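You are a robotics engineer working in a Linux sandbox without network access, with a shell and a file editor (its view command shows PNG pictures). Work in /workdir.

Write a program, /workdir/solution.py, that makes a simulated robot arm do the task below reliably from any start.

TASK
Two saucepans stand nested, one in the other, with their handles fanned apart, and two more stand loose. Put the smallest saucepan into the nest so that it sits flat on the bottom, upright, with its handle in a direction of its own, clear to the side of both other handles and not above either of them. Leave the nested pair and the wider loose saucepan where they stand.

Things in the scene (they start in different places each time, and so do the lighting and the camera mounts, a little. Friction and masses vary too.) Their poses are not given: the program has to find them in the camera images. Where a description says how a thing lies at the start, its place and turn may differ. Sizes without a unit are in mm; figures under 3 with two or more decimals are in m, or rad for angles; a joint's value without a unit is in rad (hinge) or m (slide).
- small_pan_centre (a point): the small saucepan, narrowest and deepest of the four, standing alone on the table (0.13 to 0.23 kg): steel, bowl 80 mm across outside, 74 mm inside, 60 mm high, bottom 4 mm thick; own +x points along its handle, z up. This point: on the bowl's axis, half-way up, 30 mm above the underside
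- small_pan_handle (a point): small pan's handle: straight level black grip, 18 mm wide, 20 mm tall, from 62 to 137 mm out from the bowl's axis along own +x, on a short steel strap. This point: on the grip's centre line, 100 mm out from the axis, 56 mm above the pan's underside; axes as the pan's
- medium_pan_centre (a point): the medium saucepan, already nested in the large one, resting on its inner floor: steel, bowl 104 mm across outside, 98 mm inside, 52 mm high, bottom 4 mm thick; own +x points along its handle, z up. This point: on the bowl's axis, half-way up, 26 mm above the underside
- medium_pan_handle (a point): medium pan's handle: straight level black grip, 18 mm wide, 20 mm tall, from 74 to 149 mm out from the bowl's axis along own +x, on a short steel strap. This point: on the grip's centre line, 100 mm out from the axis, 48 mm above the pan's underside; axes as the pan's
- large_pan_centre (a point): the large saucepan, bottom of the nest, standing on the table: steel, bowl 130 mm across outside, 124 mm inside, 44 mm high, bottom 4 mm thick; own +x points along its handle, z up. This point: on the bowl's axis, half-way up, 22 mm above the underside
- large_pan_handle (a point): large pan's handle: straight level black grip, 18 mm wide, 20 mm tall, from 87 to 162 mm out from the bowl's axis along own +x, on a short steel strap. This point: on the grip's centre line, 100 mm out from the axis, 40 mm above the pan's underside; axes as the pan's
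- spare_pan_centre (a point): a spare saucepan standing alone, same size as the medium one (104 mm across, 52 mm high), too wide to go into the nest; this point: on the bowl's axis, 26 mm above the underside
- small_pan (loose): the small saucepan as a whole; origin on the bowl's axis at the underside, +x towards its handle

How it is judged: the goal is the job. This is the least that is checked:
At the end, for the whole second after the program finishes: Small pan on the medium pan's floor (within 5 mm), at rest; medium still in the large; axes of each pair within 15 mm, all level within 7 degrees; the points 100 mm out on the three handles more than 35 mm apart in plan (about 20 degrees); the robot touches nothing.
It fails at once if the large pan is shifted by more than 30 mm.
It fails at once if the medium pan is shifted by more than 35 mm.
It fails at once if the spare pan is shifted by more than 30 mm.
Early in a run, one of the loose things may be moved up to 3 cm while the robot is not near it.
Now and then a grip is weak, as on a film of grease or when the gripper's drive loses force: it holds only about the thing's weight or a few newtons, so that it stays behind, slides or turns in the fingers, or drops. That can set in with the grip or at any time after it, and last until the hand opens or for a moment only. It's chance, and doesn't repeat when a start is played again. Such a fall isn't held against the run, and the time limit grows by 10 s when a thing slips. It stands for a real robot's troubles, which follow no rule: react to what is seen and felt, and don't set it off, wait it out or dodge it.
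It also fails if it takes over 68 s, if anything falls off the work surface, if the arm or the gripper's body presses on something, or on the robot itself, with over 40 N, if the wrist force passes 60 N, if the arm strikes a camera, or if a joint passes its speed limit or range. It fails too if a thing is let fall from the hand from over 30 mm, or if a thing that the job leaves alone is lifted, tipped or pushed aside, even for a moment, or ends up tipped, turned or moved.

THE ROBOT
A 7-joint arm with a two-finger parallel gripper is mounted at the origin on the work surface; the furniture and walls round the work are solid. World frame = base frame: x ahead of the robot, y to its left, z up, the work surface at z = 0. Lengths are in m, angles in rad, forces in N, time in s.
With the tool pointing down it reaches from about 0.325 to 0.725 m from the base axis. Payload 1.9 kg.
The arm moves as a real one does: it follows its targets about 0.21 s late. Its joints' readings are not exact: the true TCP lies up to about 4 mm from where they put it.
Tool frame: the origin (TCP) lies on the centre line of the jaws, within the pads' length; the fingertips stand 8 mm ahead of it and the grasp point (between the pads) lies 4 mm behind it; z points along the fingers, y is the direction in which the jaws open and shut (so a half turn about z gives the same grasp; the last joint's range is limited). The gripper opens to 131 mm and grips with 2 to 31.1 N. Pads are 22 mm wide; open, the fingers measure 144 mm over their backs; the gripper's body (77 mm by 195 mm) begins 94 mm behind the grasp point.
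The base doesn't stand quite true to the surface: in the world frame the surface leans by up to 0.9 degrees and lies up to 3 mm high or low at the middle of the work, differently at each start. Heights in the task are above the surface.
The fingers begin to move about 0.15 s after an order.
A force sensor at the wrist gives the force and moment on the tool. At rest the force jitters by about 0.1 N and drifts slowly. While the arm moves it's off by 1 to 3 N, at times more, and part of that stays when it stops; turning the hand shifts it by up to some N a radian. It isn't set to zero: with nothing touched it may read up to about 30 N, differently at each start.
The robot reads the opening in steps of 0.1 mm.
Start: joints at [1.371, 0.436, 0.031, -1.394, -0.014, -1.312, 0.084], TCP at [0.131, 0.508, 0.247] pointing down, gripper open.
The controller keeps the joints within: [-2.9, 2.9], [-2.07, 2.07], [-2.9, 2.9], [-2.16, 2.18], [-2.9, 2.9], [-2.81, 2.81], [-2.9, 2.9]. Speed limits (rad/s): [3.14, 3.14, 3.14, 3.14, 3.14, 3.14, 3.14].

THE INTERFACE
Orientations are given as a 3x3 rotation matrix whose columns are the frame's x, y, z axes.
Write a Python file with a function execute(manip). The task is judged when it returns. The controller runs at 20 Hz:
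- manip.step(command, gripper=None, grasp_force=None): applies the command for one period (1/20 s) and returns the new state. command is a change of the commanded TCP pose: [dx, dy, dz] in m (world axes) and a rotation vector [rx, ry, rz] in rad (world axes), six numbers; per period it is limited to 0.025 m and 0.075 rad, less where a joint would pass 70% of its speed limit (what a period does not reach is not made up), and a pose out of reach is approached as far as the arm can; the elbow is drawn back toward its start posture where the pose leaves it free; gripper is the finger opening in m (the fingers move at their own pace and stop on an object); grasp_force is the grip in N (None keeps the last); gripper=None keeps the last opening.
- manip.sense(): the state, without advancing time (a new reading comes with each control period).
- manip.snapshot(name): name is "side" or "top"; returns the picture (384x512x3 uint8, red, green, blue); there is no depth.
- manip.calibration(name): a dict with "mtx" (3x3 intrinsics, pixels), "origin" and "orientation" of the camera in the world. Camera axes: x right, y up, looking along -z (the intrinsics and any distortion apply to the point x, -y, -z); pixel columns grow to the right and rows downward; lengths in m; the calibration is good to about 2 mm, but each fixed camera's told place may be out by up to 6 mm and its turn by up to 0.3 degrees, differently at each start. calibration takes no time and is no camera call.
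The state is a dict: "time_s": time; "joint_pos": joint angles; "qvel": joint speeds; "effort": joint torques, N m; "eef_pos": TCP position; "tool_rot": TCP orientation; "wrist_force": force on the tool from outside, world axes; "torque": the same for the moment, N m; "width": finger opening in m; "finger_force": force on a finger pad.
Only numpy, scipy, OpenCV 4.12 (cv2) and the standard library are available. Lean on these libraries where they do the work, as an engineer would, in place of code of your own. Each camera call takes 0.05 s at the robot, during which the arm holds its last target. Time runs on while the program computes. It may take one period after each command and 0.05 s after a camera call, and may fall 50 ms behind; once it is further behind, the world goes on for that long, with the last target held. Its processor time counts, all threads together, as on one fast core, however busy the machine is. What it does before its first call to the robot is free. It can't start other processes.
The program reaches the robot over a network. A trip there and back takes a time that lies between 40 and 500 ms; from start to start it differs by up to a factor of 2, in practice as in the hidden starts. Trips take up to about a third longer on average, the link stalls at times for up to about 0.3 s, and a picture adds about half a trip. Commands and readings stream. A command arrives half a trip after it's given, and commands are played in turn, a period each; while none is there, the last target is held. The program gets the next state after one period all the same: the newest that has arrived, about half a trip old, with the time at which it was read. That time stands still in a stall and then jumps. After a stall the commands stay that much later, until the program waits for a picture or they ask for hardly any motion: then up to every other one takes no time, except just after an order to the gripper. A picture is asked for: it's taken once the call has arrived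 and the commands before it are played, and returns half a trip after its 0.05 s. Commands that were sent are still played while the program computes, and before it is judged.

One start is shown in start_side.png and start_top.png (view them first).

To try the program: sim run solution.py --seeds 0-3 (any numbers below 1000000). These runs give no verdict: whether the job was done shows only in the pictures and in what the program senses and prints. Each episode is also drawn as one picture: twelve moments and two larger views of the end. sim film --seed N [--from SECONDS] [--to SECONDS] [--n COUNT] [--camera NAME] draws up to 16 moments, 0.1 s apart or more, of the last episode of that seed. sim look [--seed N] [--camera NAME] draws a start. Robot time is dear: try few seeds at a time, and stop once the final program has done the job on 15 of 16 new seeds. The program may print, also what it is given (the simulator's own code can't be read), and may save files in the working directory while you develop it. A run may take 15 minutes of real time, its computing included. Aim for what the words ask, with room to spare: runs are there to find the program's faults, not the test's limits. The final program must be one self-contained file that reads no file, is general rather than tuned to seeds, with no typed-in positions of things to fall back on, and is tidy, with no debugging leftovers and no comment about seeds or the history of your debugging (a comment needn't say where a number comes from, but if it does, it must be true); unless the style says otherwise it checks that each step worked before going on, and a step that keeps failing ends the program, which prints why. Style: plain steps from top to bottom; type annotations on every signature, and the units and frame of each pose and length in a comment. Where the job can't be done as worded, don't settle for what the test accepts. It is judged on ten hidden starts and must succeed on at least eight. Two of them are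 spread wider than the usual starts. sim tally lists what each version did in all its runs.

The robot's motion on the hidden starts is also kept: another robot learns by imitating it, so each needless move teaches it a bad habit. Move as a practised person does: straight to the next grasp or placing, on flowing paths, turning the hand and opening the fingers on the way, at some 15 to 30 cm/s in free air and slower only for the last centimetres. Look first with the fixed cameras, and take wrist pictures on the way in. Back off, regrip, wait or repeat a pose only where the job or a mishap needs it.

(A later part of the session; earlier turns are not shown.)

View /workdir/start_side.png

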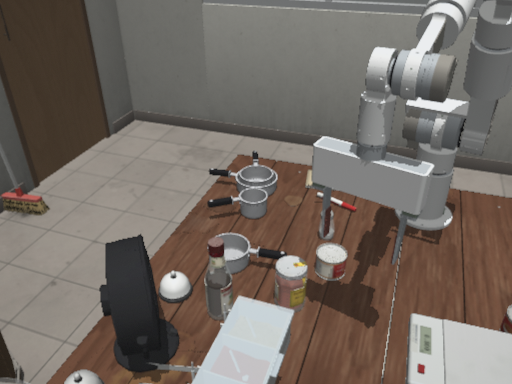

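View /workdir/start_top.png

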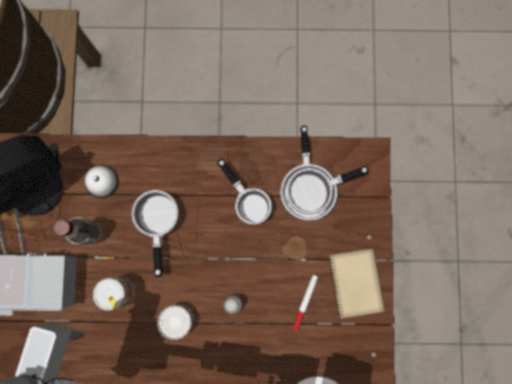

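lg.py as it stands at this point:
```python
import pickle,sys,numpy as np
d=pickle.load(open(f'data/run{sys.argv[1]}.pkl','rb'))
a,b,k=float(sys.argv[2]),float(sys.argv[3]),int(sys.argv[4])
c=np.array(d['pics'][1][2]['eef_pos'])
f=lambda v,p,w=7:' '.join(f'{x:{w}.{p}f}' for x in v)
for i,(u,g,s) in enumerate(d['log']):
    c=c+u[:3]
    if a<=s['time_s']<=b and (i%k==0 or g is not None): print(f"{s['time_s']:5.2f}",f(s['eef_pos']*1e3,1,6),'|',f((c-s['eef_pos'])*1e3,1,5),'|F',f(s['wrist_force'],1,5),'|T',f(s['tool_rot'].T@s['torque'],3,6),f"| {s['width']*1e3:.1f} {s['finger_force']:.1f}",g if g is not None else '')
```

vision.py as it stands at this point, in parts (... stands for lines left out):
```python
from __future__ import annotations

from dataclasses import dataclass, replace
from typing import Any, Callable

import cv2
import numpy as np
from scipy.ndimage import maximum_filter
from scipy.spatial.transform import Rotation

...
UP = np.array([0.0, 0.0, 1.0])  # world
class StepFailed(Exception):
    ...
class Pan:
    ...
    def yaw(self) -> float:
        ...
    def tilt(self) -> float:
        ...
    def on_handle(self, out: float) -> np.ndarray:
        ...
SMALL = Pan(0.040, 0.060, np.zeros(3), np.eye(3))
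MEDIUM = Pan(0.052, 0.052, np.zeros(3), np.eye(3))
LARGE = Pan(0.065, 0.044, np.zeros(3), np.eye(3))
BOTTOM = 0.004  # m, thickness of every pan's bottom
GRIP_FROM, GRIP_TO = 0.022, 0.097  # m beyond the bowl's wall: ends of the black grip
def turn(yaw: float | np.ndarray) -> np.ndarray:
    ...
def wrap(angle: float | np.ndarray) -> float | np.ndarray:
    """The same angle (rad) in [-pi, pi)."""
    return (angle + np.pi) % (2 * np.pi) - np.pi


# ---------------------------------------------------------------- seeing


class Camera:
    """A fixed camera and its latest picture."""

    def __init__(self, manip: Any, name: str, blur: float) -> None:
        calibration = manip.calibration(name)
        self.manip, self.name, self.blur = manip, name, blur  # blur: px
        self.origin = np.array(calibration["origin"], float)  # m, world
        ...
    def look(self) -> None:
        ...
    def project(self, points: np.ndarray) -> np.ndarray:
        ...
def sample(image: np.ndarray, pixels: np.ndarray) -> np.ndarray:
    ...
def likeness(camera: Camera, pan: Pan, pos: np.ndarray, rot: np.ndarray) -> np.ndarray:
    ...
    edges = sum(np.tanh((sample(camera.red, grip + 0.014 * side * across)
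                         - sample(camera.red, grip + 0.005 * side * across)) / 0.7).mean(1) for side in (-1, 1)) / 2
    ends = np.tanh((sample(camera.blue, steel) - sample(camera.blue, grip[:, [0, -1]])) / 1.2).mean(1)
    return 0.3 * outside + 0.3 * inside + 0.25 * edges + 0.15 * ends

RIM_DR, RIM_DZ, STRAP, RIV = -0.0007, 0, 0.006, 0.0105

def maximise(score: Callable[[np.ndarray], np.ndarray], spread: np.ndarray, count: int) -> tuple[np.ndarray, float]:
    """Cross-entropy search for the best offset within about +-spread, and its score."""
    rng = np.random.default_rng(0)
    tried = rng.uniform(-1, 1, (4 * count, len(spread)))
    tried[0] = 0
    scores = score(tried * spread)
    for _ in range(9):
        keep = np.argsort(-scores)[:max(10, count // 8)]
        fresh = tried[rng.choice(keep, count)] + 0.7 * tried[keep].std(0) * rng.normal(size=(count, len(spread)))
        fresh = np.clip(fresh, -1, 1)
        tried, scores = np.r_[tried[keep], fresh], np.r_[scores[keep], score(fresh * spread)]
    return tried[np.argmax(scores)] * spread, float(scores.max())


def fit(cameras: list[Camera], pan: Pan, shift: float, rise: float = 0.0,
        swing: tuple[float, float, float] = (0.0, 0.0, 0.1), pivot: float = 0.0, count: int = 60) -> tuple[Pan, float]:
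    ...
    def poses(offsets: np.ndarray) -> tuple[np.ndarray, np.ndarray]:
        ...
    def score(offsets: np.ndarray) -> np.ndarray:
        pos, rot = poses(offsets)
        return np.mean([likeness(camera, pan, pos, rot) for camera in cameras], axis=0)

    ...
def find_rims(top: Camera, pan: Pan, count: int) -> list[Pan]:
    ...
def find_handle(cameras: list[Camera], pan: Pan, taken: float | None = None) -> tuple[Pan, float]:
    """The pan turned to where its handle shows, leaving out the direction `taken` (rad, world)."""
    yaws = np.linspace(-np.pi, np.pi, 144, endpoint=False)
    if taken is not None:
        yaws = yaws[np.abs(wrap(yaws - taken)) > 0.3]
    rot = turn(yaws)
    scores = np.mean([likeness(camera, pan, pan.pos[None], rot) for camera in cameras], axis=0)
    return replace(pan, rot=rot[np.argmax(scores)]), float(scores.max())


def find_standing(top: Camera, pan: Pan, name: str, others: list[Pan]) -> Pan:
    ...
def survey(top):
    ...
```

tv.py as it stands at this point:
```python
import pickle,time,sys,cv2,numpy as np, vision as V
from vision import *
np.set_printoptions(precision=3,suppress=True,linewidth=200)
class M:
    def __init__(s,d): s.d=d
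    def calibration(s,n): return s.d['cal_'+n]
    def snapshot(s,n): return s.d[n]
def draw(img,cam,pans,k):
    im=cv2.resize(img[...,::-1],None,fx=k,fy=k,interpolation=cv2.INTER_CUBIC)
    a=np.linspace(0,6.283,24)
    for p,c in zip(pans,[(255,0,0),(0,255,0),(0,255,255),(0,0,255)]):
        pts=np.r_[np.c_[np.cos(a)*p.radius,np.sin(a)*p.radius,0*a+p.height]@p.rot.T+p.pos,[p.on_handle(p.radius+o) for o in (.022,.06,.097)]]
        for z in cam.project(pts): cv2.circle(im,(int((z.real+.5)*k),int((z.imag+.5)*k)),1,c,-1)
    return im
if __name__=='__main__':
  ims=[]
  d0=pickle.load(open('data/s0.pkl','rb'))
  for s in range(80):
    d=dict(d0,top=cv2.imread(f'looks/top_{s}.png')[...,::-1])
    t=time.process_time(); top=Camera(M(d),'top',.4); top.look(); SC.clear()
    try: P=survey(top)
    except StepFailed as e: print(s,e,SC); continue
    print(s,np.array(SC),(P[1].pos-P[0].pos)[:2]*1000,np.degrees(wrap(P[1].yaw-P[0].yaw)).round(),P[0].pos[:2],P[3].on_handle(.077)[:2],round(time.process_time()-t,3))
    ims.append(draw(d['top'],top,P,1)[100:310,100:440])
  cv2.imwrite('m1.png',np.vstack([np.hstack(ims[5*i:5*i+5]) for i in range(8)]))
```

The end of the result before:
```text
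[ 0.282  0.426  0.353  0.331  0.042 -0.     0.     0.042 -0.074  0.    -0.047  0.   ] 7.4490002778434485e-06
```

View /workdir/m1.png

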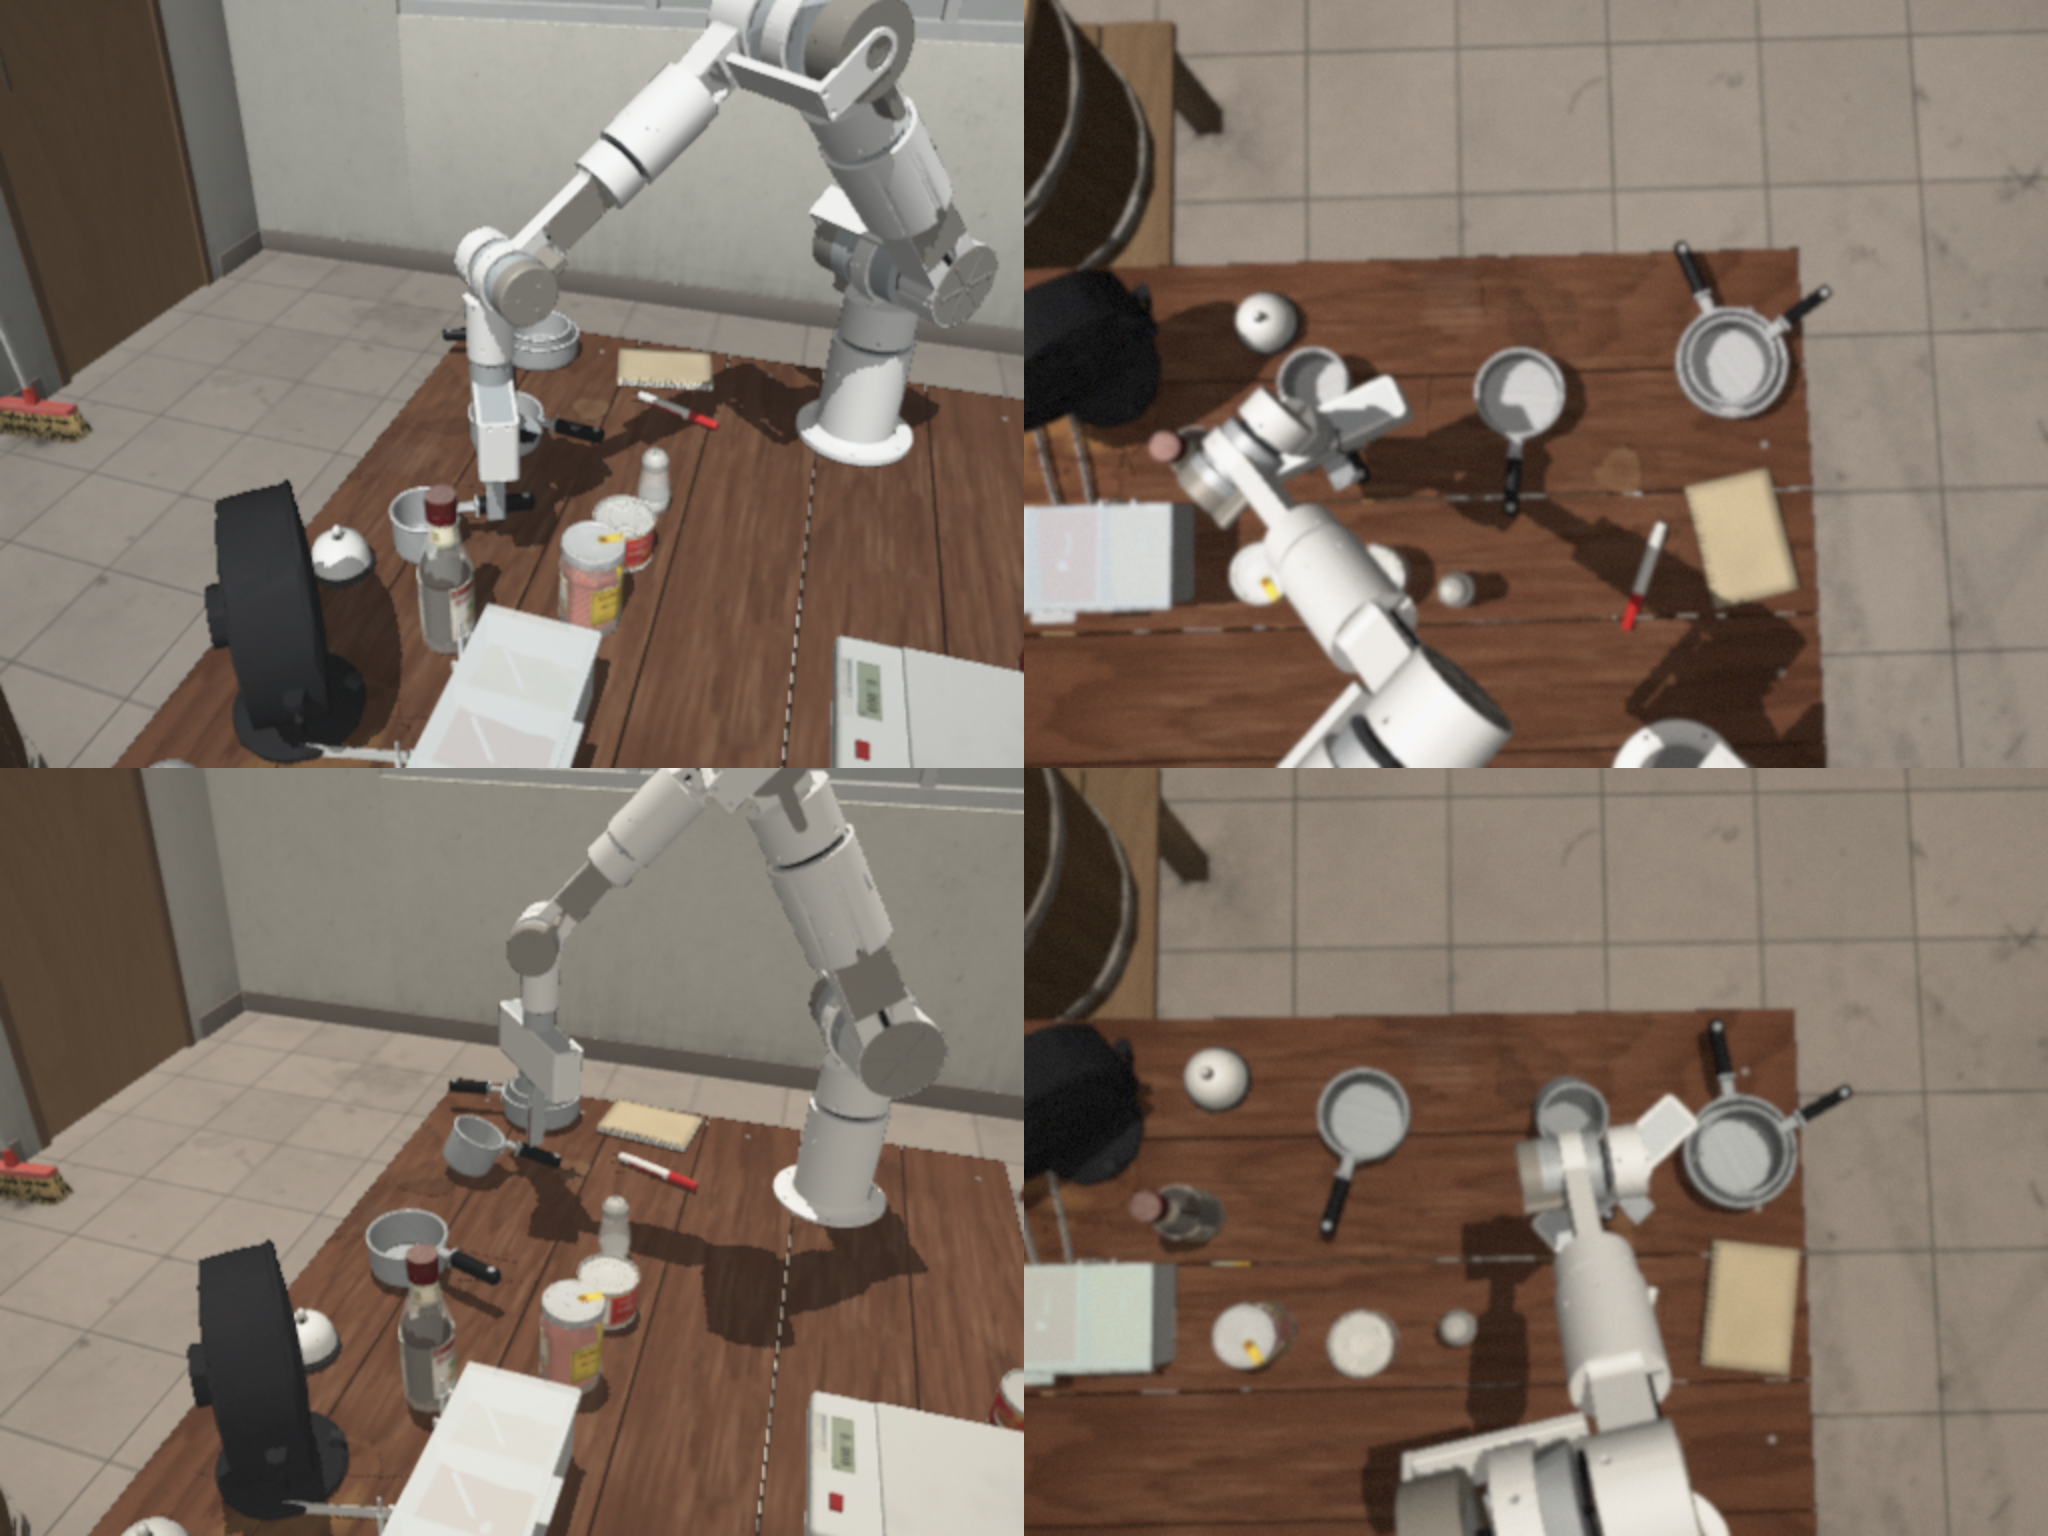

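```bash
cd /workdir; python3 lg.py 1 6.4 9.8 1; sim film --seed 1 --from 6.6 --to 8.1 --n 16 --camera side; python3 -c "
import cv2,pickle,numpy as np
r=[]
for s,(y,x) in ((1,(135,225)),(2,(215,190)),(0,(200,180))):
  d=pickle.load(open(f'data/run{s}.pkl','rb')); r.append(np.vstack([cv2.resize(d['pics'][i][1][y-k:y+80-k,x:x+80,::-1],None,fx=7,fy=7,interpolation=2) for i,k in ((4,0),(6,25))]))
cv2.imwrite('m1.png',np.hstack(r))"
```

View /workdir/m1.png

```text
 6.44  434.5   66.1   92.1 |  -1.1   0.4 -40.9 |F   1.0  -5.4  -2.6 |T -0.012 -0.067  0.076 | 60.0 0.0 
 6.51  434.9   66.1   86.3 |  -1.5   0.4 -35.6 |F   1.1  -5.8  -2.2 |T -0.037 -0.064  0.082 | 60.0 0.0 
 6.55  435.1   66.1   82.3 |  -1.7   0.4 -31.6 |F   0.8  -5.0  -2.0 |T -0.017 -0.050  0.089 | 60.0 0.0 
 6.60  435.0   66.2   77.1 |  -1.6   0.4 -26.5 |F   0.8  -5.5  -2.7 |T -0.019 -0.049  0.097 | 60.0 0.0 
 6.65  434.5   65.7   72.2 |  -1.2   0.9 -21.6 |F  -0.3  -6.6  -0.4 |T -0.078 -0.263  0.080 | 60.0 1.0 
 6.70  434.9   65.4   67.6 |  -1.5   1.1 -17.0 |F  -0.1  -7.3  -0.8 |T -0.117 -0.188  0.109 | 60.0 0.7 0.0
 6.75  434.9   65.8   63.2 |  -1.5   0.7 -12.5 |F   0.8  -6.0  -1.5 |T -0.075 -0.116  0.099 | 60.0 0.5 
 6.80  434.5   66.1   59.3 |  -1.2   0.4  -8.7 |F   0.3  -5.5  -2.6 |T -0.044 -0.132  0.100 | 60.0 0.4 
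 6.84  434.4   66.1   56.8 |  -1.1   0.4  -6.2 |F   0.3  -5.6  -2.6 |T -0.047 -0.147  0.100 | 60.0 0.4 
 6.89  434.4   66.0   54.6 |  -1.0   0.5  -4.0 |F   0.4  -6.3  -2.1 |T -0.049 -0.140  0.110 | 60.0 0.4 
 6.93  434.5   66.1   53.4 |  -1.1   0.4  -2.8 |F   0.3  -5.8  -2.1 |T -0.051 -0.165  0.100 | 60.0 0.4 
 6.97  434.6   66.2   52.6 |  -1.2   0.3  -2.0 |F   0.3  -5.8  -1.8 |T -0.034 -0.139  0.104 | 60.0 0.4 
 7.03  434.7   66.3   52.1 |  -1.3   0.2  -1.4 |F   0.5  -5.9  -1.7 |T -0.056 -0.143  0.115 | 60.0 0.4 
 7.11  434.9   66.3   51.6 |  -1.5   0.3  -0.9 |F   0.6  -5.9  -1.7 |T -0.065 -0.158  0.104 | 59.2 0.4 
 7.16  434.9   66.2   51.4 |  -1.5   0.3  -0.7 |F   0.5  -6.0  -2.0 |T -0.052 -0.153  0.125 | 52.7 0.4 
 7.21  434.9   66.2   51.2 |  -1.5   0.3  -0.5 |F   0.4  -6.2  -1.3 |T -0.086 -0.123  0.104 | 43.5 0.6 
 7.26  435.4   66.1   51.3 |  -2.0   0.4  -0.6 |F   0.7  -6.3  -0.6 |T -0.144 -0.094  0.095 | 33.3 0.9 
 7.31  435.9   66.0   51.4 |  -2.5   0.5  -0.7 |F   1.0  -6.2   0.6 |T -0.212 -0.039  0.100 | 22.7 1.2 
 7.32  436.0   66.0   51.4 |  -2.6   0.5  -0.7 |F   1.1  -6.4   0.7 |T -0.225 -0.020  0.095 | 20.9 1.3 
 7.34  436.2   66.0   51.3 |  -2.8   0.5  -0.7 |F   1.3  -6.1   0.9 |T -0.250  0.004  0.102 | 15.6 1.4 
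 7.39  436.4   66.1   51.3 |  -3.0   0.4  -0.6 |F   1.6  -6.3   0.8 |T -0.250  0.072  0.072 | 6.1 1.3 
 7.48  435.7   66.3   51.0 |  -2.3   0.2  -0.3 |F   1.3  -5.9   0.6 |T -0.208  0.074  0.088 | 0.9 1.2 
 7.53  435.6   66.3   50.9 |  -2.2   0.2  -0.3 |F   1.4  -5.8   0.3 |T -0.199  0.079  0.100 | 0.4 1.2 
 7.61  435.5   66.4   50.9 |  -2.1   0.1  -0.3 |F   1.6  -5.7   0.6 |T -0.217  0.115  0.093 | 0.4 1.2 
 7.66  435.4   66.4   50.9 |  -2.1   0.1  -0.3 |F   1.4  -5.8   0.6 |T -0.216  0.147  0.104 | 0.4 1.2 
 8.56  434.8   66.2   50.8 |  -1.4   0.3   0.5 |F   1.9  -5.9   0.5 |T -0.203  0.152  0.100 | 0.4 1.1 
 8.61  434.8   66.2   50.8 |  -1.4   0.3   2.6 |F   1.9  -5.7   0.6 |T -0.202  0.137  0.096 | 0.4 1.1 
 8.66  434.8   66.2   50.8 |  -1.4   0.3   5.9 |F   1.8  -5.8   0.5 |T -0.206  0.130  0.105 | 0.4 1.1 
 8.71  434.8   66.2   50.8 |  -1.4   0.3  10.4 |F   1.9  -5.8   0.5 |T -0.209  0.154  0.086 | 0.4 1.1 
 8.76  434.8   66.2   50.8 |  -1.4   0.3  15.9 |F   1.9  -5.7   0.6 |T -0.195  0.145  0.098 | 0.4 1.1 
 8.82  434.7   66.2   50.8 |  -1.3   0.3  22.4 |F   1.8  -5.9   0.6 |T -0.207  0.151  0.097 | 0.4 1.1 
 8.85  434.7   66.2   50.8 |  -1.3   0.3  29.5 |F   1.9  -5.7   0.4 |T -0.203  0.154  0.103 | 0.4 1.0 
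 8.89  434.5   66.1   50.8 |  -1.1   0.4  37.1 |F   1.7  -6.0  -0.4 |T -0.162  0.094  0.084 | 0.4 0.7 
 8.95  432.9   66.1   50.7 |   0.5   0.4  45.0 |F   0.6  -5.6  -2.8 |T -0.023 -0.048  0.093 | 0.4 0.1 
 9.00  432.2   66.1   51.4 |   1.2   0.4  52.1 |F   0.8  -5.6  -2.8 |T -0.012 -0.043  0.083 | 0.4 0.1 
 9.07  432.1   65.9   54.5 |   1.3   0.6  56.6 |F   0.7  -5.7  -2.7 |T -0.008 -0.054  0.090 | 0.4 0.1 
 9.12  432.7   66.0   58.1 |   0.7   0.5  60.1 |F   0.7  -5.7  -2.4 |T -0.023 -0.045  0.091 | 0.4 0.1 
 9.17  433.3   66.2   62.8 |   0.1   0.3  61.8 |F   0.8  -5.5  -2.7 |T -0.034  0.007  0.093 | 0.4 0.1 
 9.22  433.8   66.2   68.4 |  -0.4   0.3  61.8 |F   1.2  -5.4  -2.2 |T -0.016  0.000  0.087 | 0.4 0.1 
 9.27  434.2   66.1   74.7 |  -0.9   0.4  59.9 |F   1.1  -5.3  -2.6 |T -0.066  0.018  0.098 | 0.4 0.2 
 9.32  434.1   66.1   81.4 |  -0.7   0.4  56.6 |F   0.8  -5.6  -2.8 |T -0.028 -0.047  0.086 | 0.4 0.0 
 9.37  434.0   66.1   88.4 |  -0.6   0.4  51.6 |F   0.7  -6.1  -2.7 |T -0.026 -0.045  0.101 | 0.4 0.0 
 9.42  434.1   66.1   95.7 |  -0.8   0.4  45.0 |F   0.6  -5.4  -2.8 |T -0.023 -0.051  0.093 | 0.4 0.0 
 9.46  434.3   66.2  101.9 |  -0.9   0.4  38.8 |F   0.6  -5.2  -3.0 |T -0.024 -0.053  0.082 | 0.4 0.0 
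 9.51  434.3   66.2  109.0 |  -0.9   0.3  31.6 |F   0.5  -5.6  -2.6 |T -0.036 -0.045  0.077 | 0.4 0.0 
 9.55  434.4   66.2  114.7 |  -1.0   0.4  26.0 |F   1.1  -5.2  -2.3 |T -0.024 -0.051  0.090 | 0.4 0.0 
 9.60  434.4   66.1  121.0 |  -1.1   0.4  19.7 |F   0.6  -5.3  -2.0 |T -0.025 -0.061  0.087 | 0.4 0.0 
 9.66  434.6   66.1  127.1 |  -1.2   0.4  13.6 |F   0.7  -6.0  -2.2 |T -0.014 -0.072  0.087 | 0.4 0.0 
 9.72  434.6   65.9  131.8 |  -1.2   0.6   8.8 |F   0.8  -5.6  -2.2 |T -0.005 -0.045  0.098 | 0.4 0.0 
 9.77  434.6   65.7  134.9 |  -1.2   0.8   5.7 |F   0.7  -5.7  -1.9 |T -0.036 -0.063  0.086 | 0.4 0.0 
picture: /workdir/pics/part_1_1.png
```

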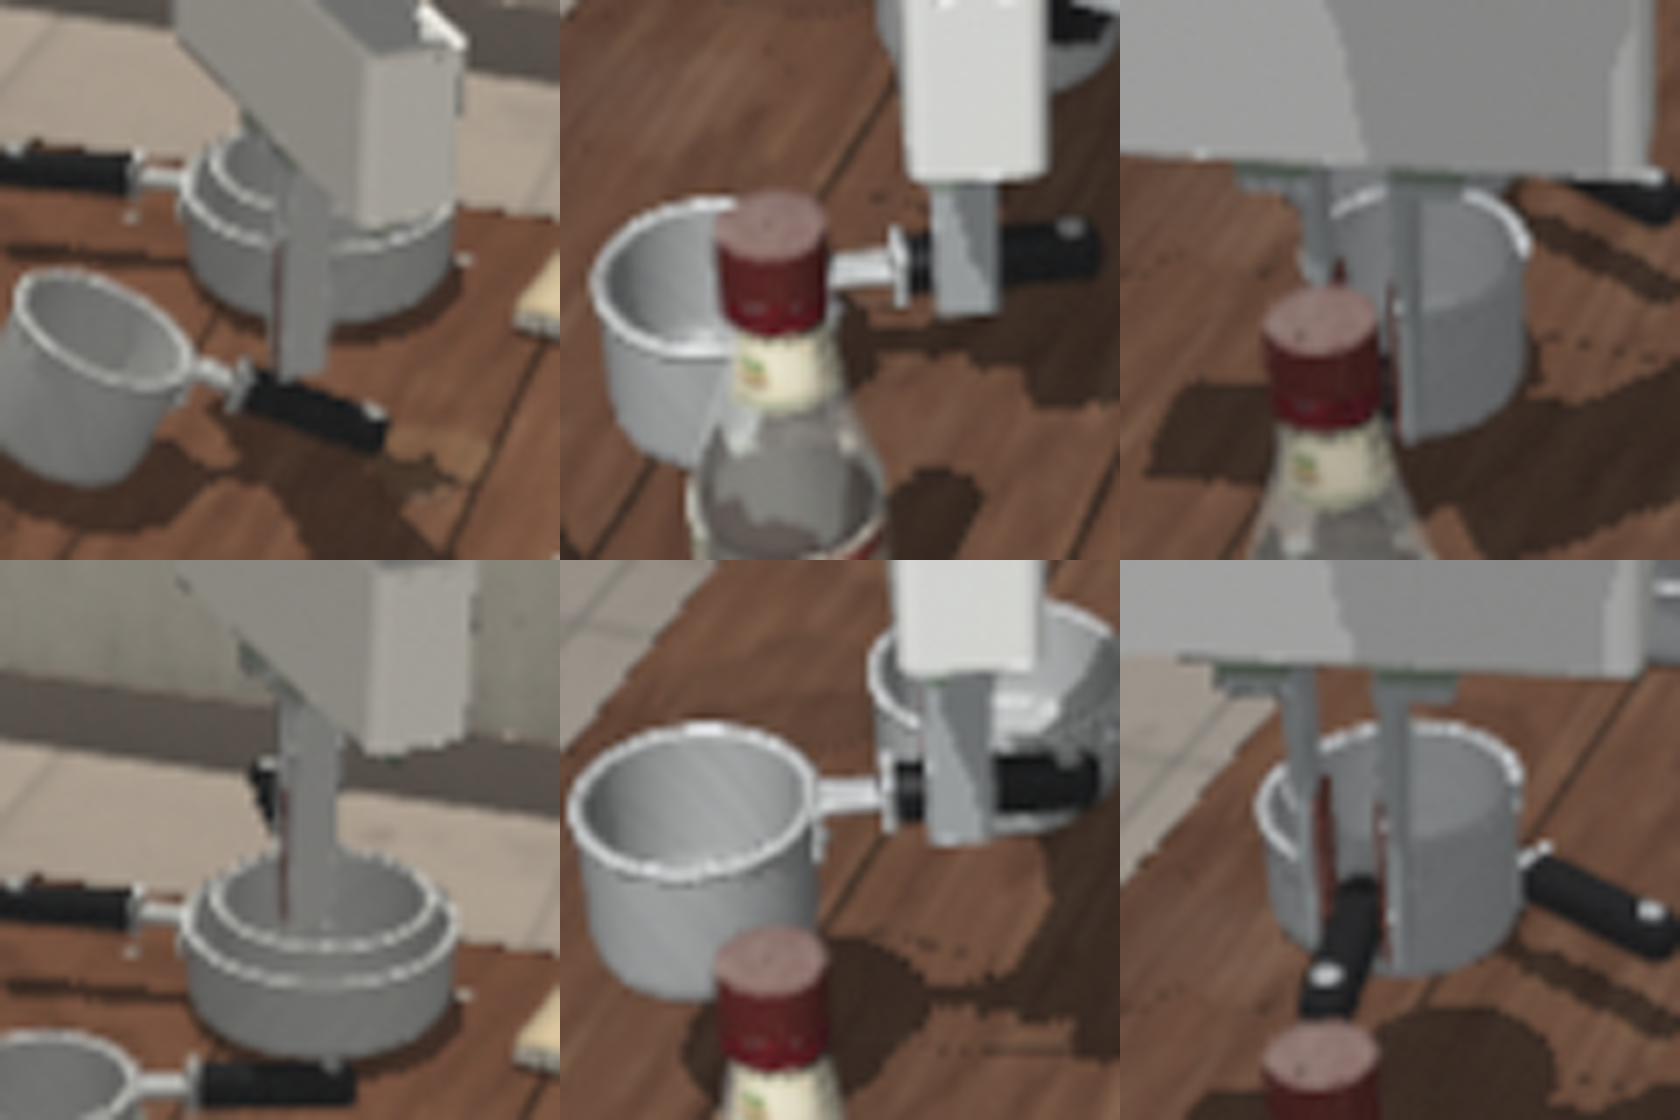

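```bash
cd /workdir; python3 - <<'E'
s=open('vision.py').read()
a=s.index('class Camera:'); b=s.index('def maximise(')
new='''def box(centre: np.ndarray, axes: np.ndarray, half: list[float]) -> np.ndarray:
    """Corners (m, world) of a box: centre in m, axes as columns (both world), half sizes in m."""
    return centre + (np.array(list(product((-1, 1), repeat=3))) * half) @ axes.T


def arm_boxes(pos: np.ndarray, rot: np.ndarray, width: float) -> list[np.ndarray]:
    """Boxes roughly round the fingers, hand, wrist and forearm.

    pos (m) and rot are the TCP's pose in the world; width is the opening in m.
    """
    back, jaws = -rot[:, 2], rot[:, 1]
    wrist = pos + 0.331 * back  # m, world
    plane = turn(np.arctan2(wrist[1], wrist[0]))
    out, up = np.hypot(wrist[0], wrist[1]), wrist[2] - 0.282  # m from the shoulder
    span, upper, fore = np.hypot(out, up), 0.426, 0.353  # m
    slope = np.arccos(np.clip((span**2 + fore**2 - upper**2) / (2 * span * fore), -1, 1)) - np.arctan2(up, out)
    forearm = plane @ Rotation.from_rotvec([0, slope, 0]).as_matrix()
    return [
        *(box(pos + 0.045 * back + side * (width / 2 + 0.004) * jaws, rot, [0.013, 0.006, 0.055]) for side in (-1, 1)),
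        box(pos + 0.135 * back, rot, [0.030, 0.102, 0.042]),
        box(pos + 0.240 * back, rot, [0.032, 0.032, 0.070]),
        box(wrist + 0.032 * plane[:, 1], plane, [0.045, 0.068, 0.040]),
        box(wrist + forearm @ [-0.07, 0.040, 0], forearm, [0.07, 0.020, 0.025]),
        box(wrist + forearm @ [-0.25, 0.030, 0], forearm, [0.13, 0.055, 0.040]),
    ]


class Camera:
    """A fixed camera and its latest picture."""

    def __init__(self, manip: Any, name: str, blur: float) -> None:
        calibration = manip.calibration(name)
        self.manip, self.name, self.blur = manip, name, blur  # blur: px
        self.origin = np.array(calibration["origin"], float)  # m, world
        self.focal = float(calibration["mtx"][0][0])  # px
        axes = np.array(calibration["orientation"]) * [1, -1, -1]
        self.projection = np.array(calibration["mtx"]) @ axes.T  # world direction to px
        self.red = self.blue = self.clear = np.zeros(PICTURE, np.float32)

    def look(self) -> None:
        """Take a picture. Logarithms of the colours make contrasts independent of the light."""
        picture = cv2.GaussianBlur(np.float32(self.manip.snapshot(self.name)), (3, 3), self.blur)
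        red, _, blue = cv2.split(picture)
        self.red, self.blue = cv2.log(red + 15), cv2.log(blue + 15)
        state = self.manip.sense()
        self.clear = self.clear_of_arm(state["eef_pos"], state["tool_rot"], state["width"])

    def clear_of_arm(self, pos: np.ndarray, rot: np.ndarray, width: float) -> np.ndarray:
        """Image that is 0 where the arm shows and 1 elsewhere (TCP pose: m, world; opening: m)."""
        clear = np.ones(PICTURE, np.float32)
        for corners in arm_boxes(pos, rot, width):
            pixels = self.project(corners)
            cv2.fillConvexPoly(clear, cv2.convexHull(np.int32(np.rint(np.c_[pixels.real, pixels.imag]))), 0)
        return clear

    def project(self, points: np.ndarray) -> np.ndarray:
        """Pixels, as column + 1j * row, of points (m, world)."""
        seen = np.float32(points - self.origin) @ np.float32(self.projection.T)
        return (seen[..., 0] + 1j * seen[..., 1]) / seen[..., 2]

PICTURE=(384,512)
def sample(image: np.ndarray, pixels: np.ndarray) -> np.ndarray:
    """Values of the image at a 2-D array of pixels (column + 1j * row)."""
    pairs = np.ascontiguousarray(pixels, np.complex64).view(np.float32).reshape(*pixels.shape, 2)
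    return cv2.remap(image, pairs, None, cv2.INTER_LINEAR, borderMode=cv2.BORDER_REPLICATE)

AROUND = np.linspace(0, 2 * np.pi, 40, endpoint=False)
CIRCLE = np.c_[np.cos(AROUND), np.sin(AROUND), np.zeros(40)]

def likeness(camera: Camera, pan: Pan, pos: np.ndarray, rot: np.ndarray) -> np.ndarray:
    """Evidence in the picture for the pan at each of n poses (m and 3x3, world), as a 2 x n array.

    Row 0 is the evidence, row 1 the share of the pan not hidden by the arm (the most row 0 can be).
    """
    out = pan.radius + np.r_[np.linspace(GRIP_FROM + 0.008, GRIP_TO - 0.018, 8), GRIP_FROM - 0.006, GRIP_TO - 0.0105]
    bar = np.c_[out, np.zeros(10), np.r_[np.full(9, -0.004), 0.006] + pan.height]
    model = np.r_[CIRCLE * (pan.radius - 0.0007) + pan.height * UP, CIRCLE * pan.radius, bar]  # m, pan frame
    pixels = camera.project(model @ rot.transpose(0, 2, 1) + pos[:, None])
    rim, foot, grip, steel = np.split(pixels, [40, 80, 88], axis=1)

    def contrast(image: np.ndarray, bright: np.ndarray, dark: np.ndarray) -> np.ndarray:
        return sample(image, bright) - sample(image, dark)

    def cue(weight: float, strength: np.ndarray, where: np.ndarray) -> np.ndarray:
        clear = sample(camera.clear, where)
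        return weight * np.array([(np.tanh(strength) * clear).mean(1), clear.mean(1)])

    # The rim is a thin bright line.
    outward = 1j * (np.roll(rim, -1, 1) - np.roll(rim, 1, 1))
    outward *= np.sign((outward.conj() * (rim - rim.mean(1, keepdims=True))).real) * 1.8 / (np.abs(outward) + 1e-6)  # px
    total = cue(0.22, contrast(camera.blue, rim, rim + outward) / 0.5, rim)
    total += cue(0.22, contrast(camera.blue, rim, rim - outward) / 0.25, rim)

    # The colour changes across the bowl's outline: an arc each of rim and foot, and the walls between.
    down = (foot - rim).mean(1, keepdims=True)
    arcs = np.where((outward.conj() * down).real > 2.0, foot, rim + 0.45 * outward)
    widest = (outward.conj() * down).imag.argmax(1)[:, None]
    flanks = (widest + np.repeat([0, 20], 5)) % 40
    walls = np.take_along_axis(rim, flanks, 1) + down * np.tile(np.linspace(0.2, 0.9, 5, dtype=np.float32), 2)
    outline, normal = np.c_[arcs, walls], 0.6 * np.c_[outward, np.take_along_axis(outward, flanks, 1)]
    blue = contrast(camera.blue, outline - normal, outline + normal)
    red = contrast(camera.red, outline - normal, outline + normal)
    total += cue(0.26, np.abs(blue) / 0.7 + (blue - red) / 0.35, outline)

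    # The grip is a dark bar between the bright strap and a bright rivet.
    across = 1j * (grip[:, -1:] - grip[:, :1])
    across *= camera.focal / np.linalg.norm(pos[0] - camera.origin) / (np.abs(across) + 1e-6)  # px per m
    for side in (across, -across):
        total += cue(0.1, contrast(camera.red, grip + 0.014 * side, grip + 0.005 * side) / 0.7, grip + 0.014 * side)
    return total + cue(0.1, contrast(camera.blue, steel, grip[:, [0, -1]]) / 1.2, steel)


def match(cameras: list[Camera], pan: Pan, pos: np.ndarray, rot: np.ndarray) -> np.ndarray:
    """How well the pictures together show the pan at each of n poses (m and 3x3, world): 0 to 1."""
    evidence, seen = np.sum([likeness(camera, pan, pos, rot) for camera in cameras], axis=0)
    return (evidence + 0.1) / (seen + 0.4)


'''
s=s[:a]+new+s[b:]
s=s.replace("np.mean([likeness(camera, pan, pos, rot) for camera in cameras], axis=0)","match(cameras, pan, pos, rot)").replace("np.mean([likeness(camera, pan, pan.pos[None], rot) for camera in cameras], axis=0)","match(cameras, pan, pan.pos[None], rot)").replace("from typing","from itertools import product\nfrom typing")
open('vision.py','w').write(s)
t=open('tv.py').read()
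t=t.replace("    def snapshot","    def sense(s): return s.d['state']\n    def snapshot").replace("    im=cv2.resize(img[...,::-1]","    img=img.copy(); img[...,2]=img[...,2]*(.5+.5*cam.clear)\n    im=cv2.resize(img[...,::-1]")
open('tv.py','w').write(t)
E
cat > t3.py <<'E'
from tv import *
ims=[]
for s in (0,1,2):
    r=pickle.load(open(f'data/run{s}.pkl','rb'))
    d={'cal_'+k:v for k,v in r['cal'].items()}
    C=dict(top=Camera(M(d),'top',.4),side=Camera(M(d),'side',.6)); top,side=C.values()
    def load(i):
        for n,p,st,_ in r['pics'][2*i:2*i+2]: d[n]=p; d['state']=st; C[n].look()
    def show(ps):
        o=[]
        for c in (top,side):
            z=c.project(ps[-1].pos+.03*UP); x,y=int(z.real),int(z.imag)
            o.append(draw(d[c.name],c,ps,4)[4*y-160:4*y+160,4*x-240:4*x+240])
        ims.append(np.vstack(o))
    load(0); P=survey(top)
    o,v=maximise(lambda o:np.mean([match([side],p,p.pos+o,p.rot[None]) for p in P],0),np.array([.025,0,.025]),100); side.origin-=o
    large,medium,spare,small=[fit([top,side],p,.004,.01)[0] for p in P]
    print('seed',s,o)
    load(1)
    for cs in ([top],[side],[top,side]):
        t=time.process_time();f,v=fit(cs,small,.035,0,(0,0,.3),count=200); print(' pre',[c.name for c in cs],(f.pos-small.pos)*1e3,round(f.yaw-small.yaw,3),round(v,3),match(cs,small,small.pos[None],small.rot[None]),[likeness(c,f,f.pos[None],f.rot[None])[1] for c in cs],time.process_time()-t)
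    show([f])
    for i in (2,3,4):
        load(i); st=d['state']; y=np.arctan2(st['tool_rot'][1,0],st['tool_rot'][0,0])
        if i==2: fl=np.round(wrap(small.yaw-y)/np.pi)*np.pi
        g=replace(small,pos=st['eef_pos']-turn(y+fl)@[.078,0,.051],rot=turn(y+fl))
        for cs in ([top],[side],[top,side]):
            f,v=fit(cs,g,.02,.008*(len(cs)-1),(0,.15*(len(cs)-1),.02),.078,count=120); print(' ',i,[c.name for c in cs],(f.pos-g.pos)*1e3,round(f.tilt,3),round(v,3))
        show([medium,f])
cv2.imwrite('m1.png',np.vstack([np.hstack(ims[4*i:4*i+4]) for i in range(3)]))
E
export OPENBLAS_NUM_THREADS=1; python3 t3.py; python3 tv.py | awk 'NR%8==2'
```

View /workdir/m1.png

```text
seed 0 [-0.005 -0.    -0.007]
 pre ['top'] [ 0.19  -0.382  0.   ] 0.137 0.411 [0.398] [array([0.783], dtype=float32)] 0.01887860199999991
 pre ['side'] [-0.069 -0.752  0.   ] 0.074 0.319 [0.297] [array([0.923], dtype=float32)] 0.017959711000000045
 pre ['top', 'side'] [ 0.085 -0.468  0.   ] 0.079 0.379 [0.362] [array([0.775], dtype=float32), array([0.925], dtype=float32)] 0.03388885900000005
  2 ['top'] [4.141 0.311 0.   ] 0.0 0.41
  2 ['side'] [ 7.108 -5.177  0.   ] 0.0 0.285
  2 ['top', 'side'] [2.836 2.074 4.318] 0.048 0.401
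  3 ['top'] [4.028 0.233 0.   ] 0.0 0.424
  3 ['side'] [ 7.399 -3.744  0.   ] 0.0 0.361
  3 ['top', 'side'] [3.351 2.982 2.429] 0.055 0.441
  4 ['top'] [ 1.445 -5.209  0.   ] 0.0 0.306
  4 ['side'] [-1.616  6.6    0.   ] 0.0 0.309
  4 ['top', 'side'] [ 2.789 -6.738 -5.978] 0.026 0.327
seed 1 [-0.001 -0.     0.006]
 pre ['top'] [23.364 -9.844  0.   ] 0.072 0.441 [0.242] [array([0.233], dtype=float32)] 0.018915961999999897
 pre ['side'] [22.299 -9.403  0.   ] 0.013 0.556 [0.161] [array([0.996], dtype=float32)] 0.017636379999999896
 pre ['top', 'side'] [22.937 -9.828  0.   ] 0.002 0.582 [0.163] [array([0.223], dtype=float32), array([0.997], dtype=float32)] 0.03412799899999985
  2 ['top'] [ 18.046 -13.216   0.   ] 0.0 0.36
  2 ['side'] [20.049 -6.068  0.   ] 0.0 0.224
  2 ['top', 'side'] [23.072 -7.406 12.046] 0.15 0.289
  3 ['top'] [-15.848  18.964   0.   ] 0.0 0.28
  3 ['side'] [-9.102 12.902  0.   ] 0.0 0.186
  3 ['top', 'side'] [21.711  0.251  2.002] 0.017 0.213
  4 ['top'] [10.776 16.288  0.   ] 0.0 0.203
  4 ['side'] [ 4.604 16.489  0.   ] 0.0 0.123
  4 ['top', 'side'] [-26.29   -8.627 -17.201] 0.15 0.147
seed 2 [ 0.004 -0.    -0.01 ]
 pre ['top'] [16.286  9.845  0.   ] 0.009 0.488 [0.251] [array([0.43], dtype=float32)] 0.01838870100000012
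 pre ['side'] [13.851  9.763  0.   ] -0.001 0.415 [0.192] [array([1.], dtype=float32)] 0.018102811000000107
 pre ['top', 'side'] [15.047  9.597  0.   ] -0.006 0.465 [0.205] [array([0.43], dtype=float32), array([1.], dtype=float32)] 0.034479989999999905
  2 ['top'] [16.63   8.402  0.   ] 0.0 0.416
  2 ['side'] [14.793  7.78   0.   ] 0.0 0.384
  2 ['top', 'side'] [14.764  7.943  0.404] 0.015 0.418
  3 ['top'] [18.217  4.704 -0.   ] 0.0 0.413
  3 ['side'] [14.913  5.865 -0.   ] 0.0 0.532
  3 ['top', 'side'] [15.697  3.227 -1.698] 0.026 0.519
  4 ['top'] [14.902  3.127  0.   ] 0.0 0.34
  4 ['side'] [12.984  7.191  0.   ] 0.0 0.36
  4 ['top', 'side'] [14.339  2.606 -2.176] 0.006 0.377
1 [0.52  0.51  0.493 0.514 0.371] [-1.26 -1.19] -71.0 [ 0.509 -0.077] [0.469 0.083] 0.115
9 [0.517 0.508 0.519 0.517 0.387] [-2.605  0.405] -62.0 [ 0.536 -0.067] [0.376 0.272] 0.107
17 [0.48  0.445 0.439 0.48  0.326] [-1.969  0.307] -68.0 [ 0.522 -0.015] [0.491 0.12 ] 0.113
25 [0.478 0.49  0.517 0.478 0.368] [ 2.461 -2.466] -64.0 [ 0.517 -0.017] [0.437 0.451] 0.112
33 [0.535 0.538 0.54  0.535 0.394] [-0.582 -0.746] -68.0 [ 0.504 -0.001] [0.491 0.223] 0.108
41 [0.419 0.464 0.432 0.419 0.265] [2.59  1.154] -68.0 [ 0.516 -0.031] [0.472 0.155] 0.112
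49 [0.483 0.487 0.501 0.483 0.339] [-1.172 -2.228] -61.0 [ 0.473 -0.019] [0.459 0.263] 0.116
57 [0.491 0.506 0.501 0.491 0.346] [-11.    -7.42] -60.0 [ 0.49  -0.096] [0.537 0.307] 0.111
65 [0.508 0.519 0.526 0.432 0.364] [ 1.387 -1.367] 14.0 [ 0.53  -0.032] [0.555 0.285] 0.115
73 [0.507 0.485 0.523 0.507 0.37 ] [-2.669 -0.551] -75.0 [ 0.461 -0.031] [0.539 0.436] 0.113
```

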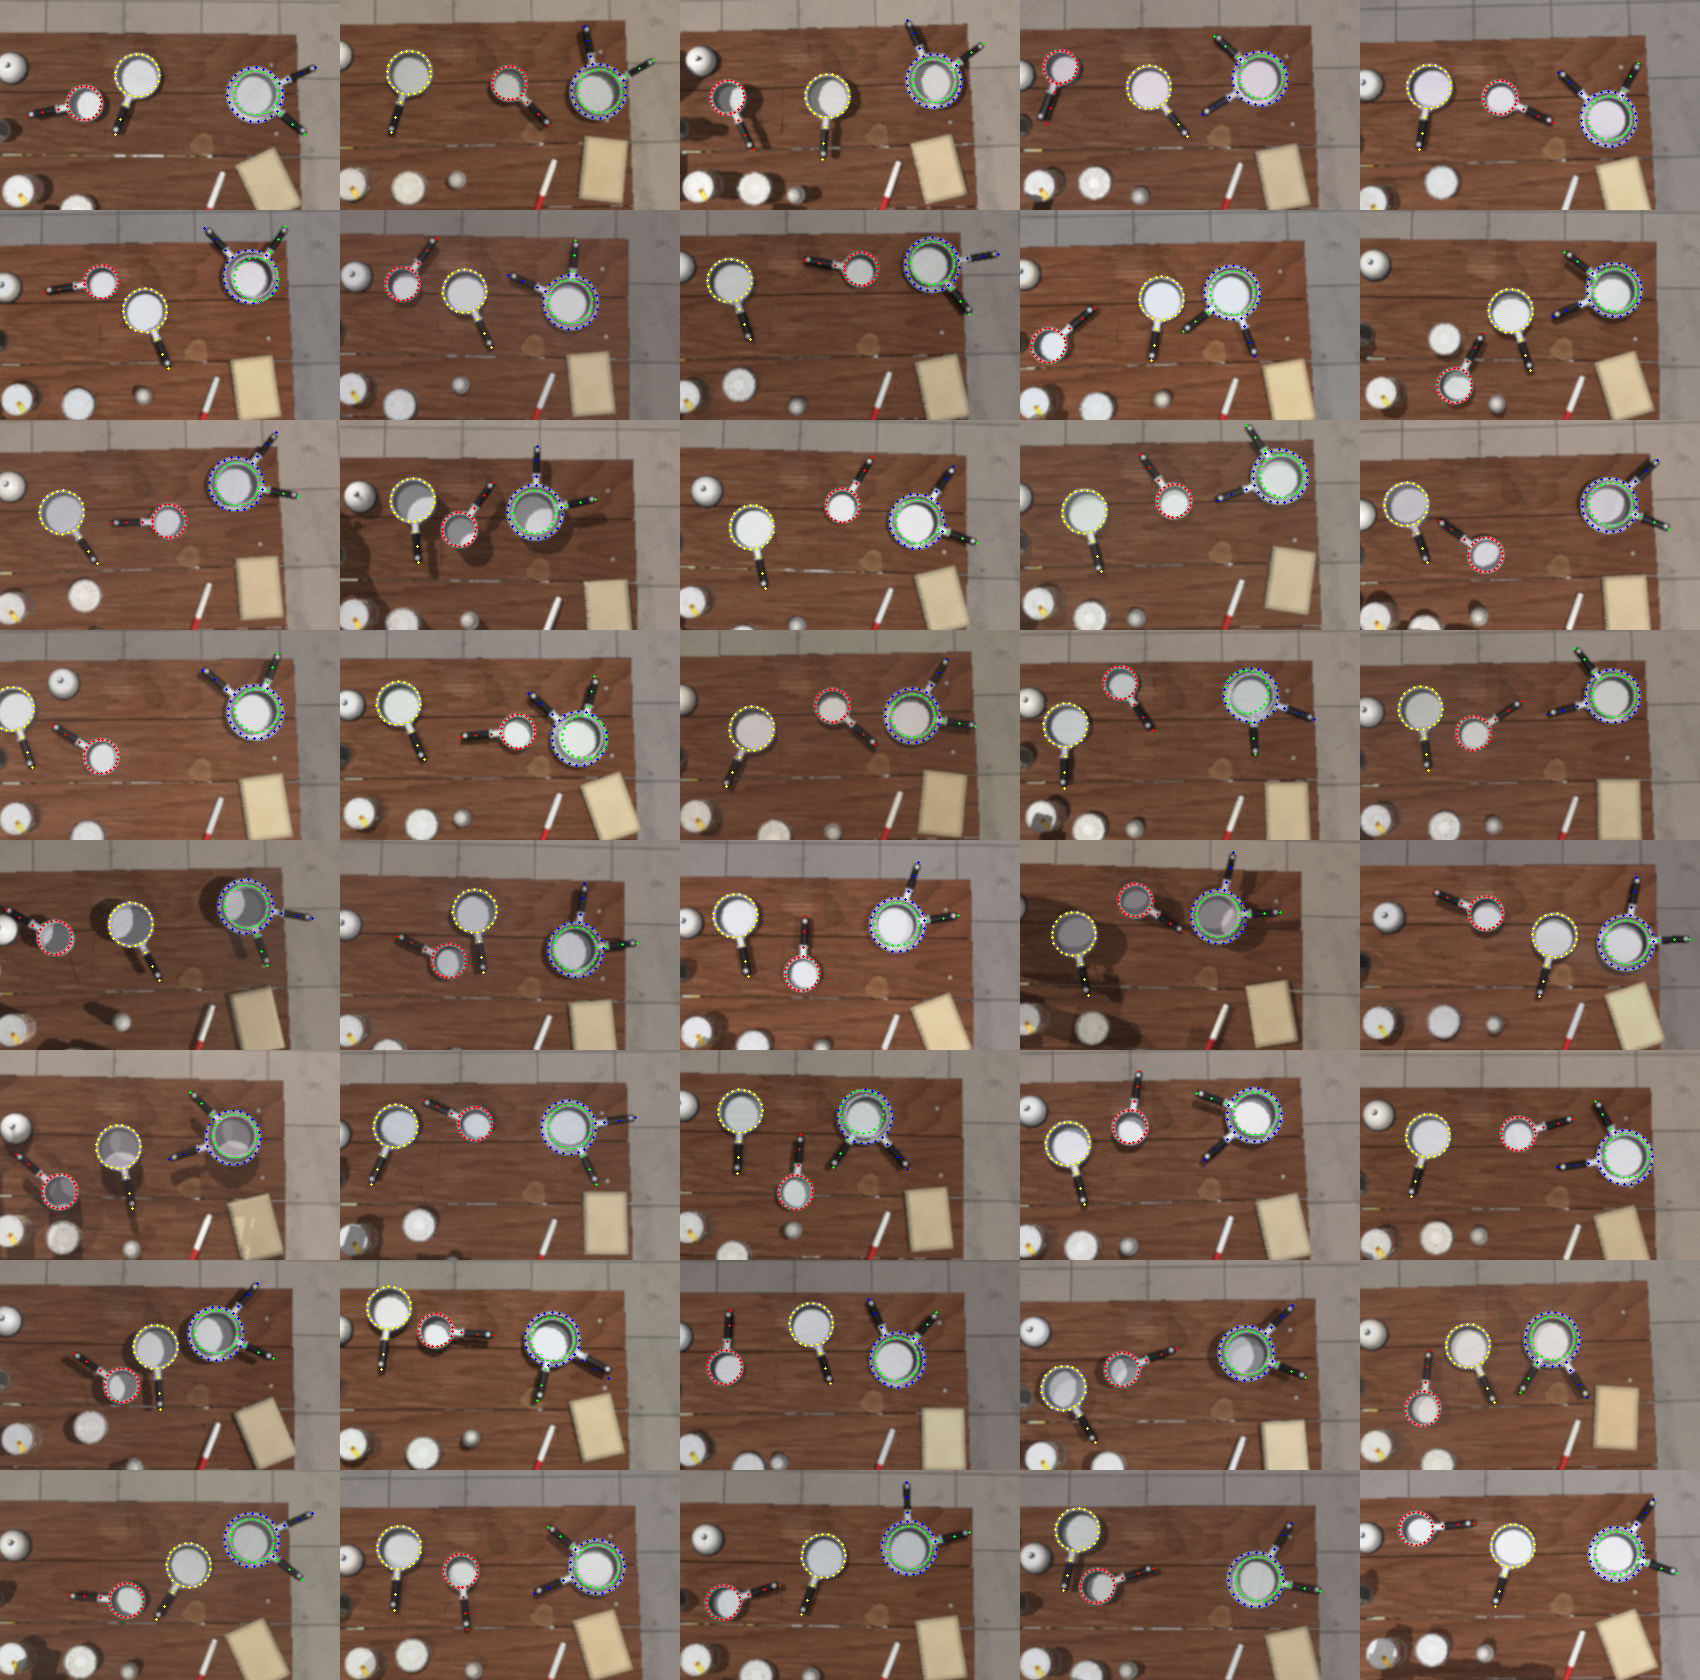

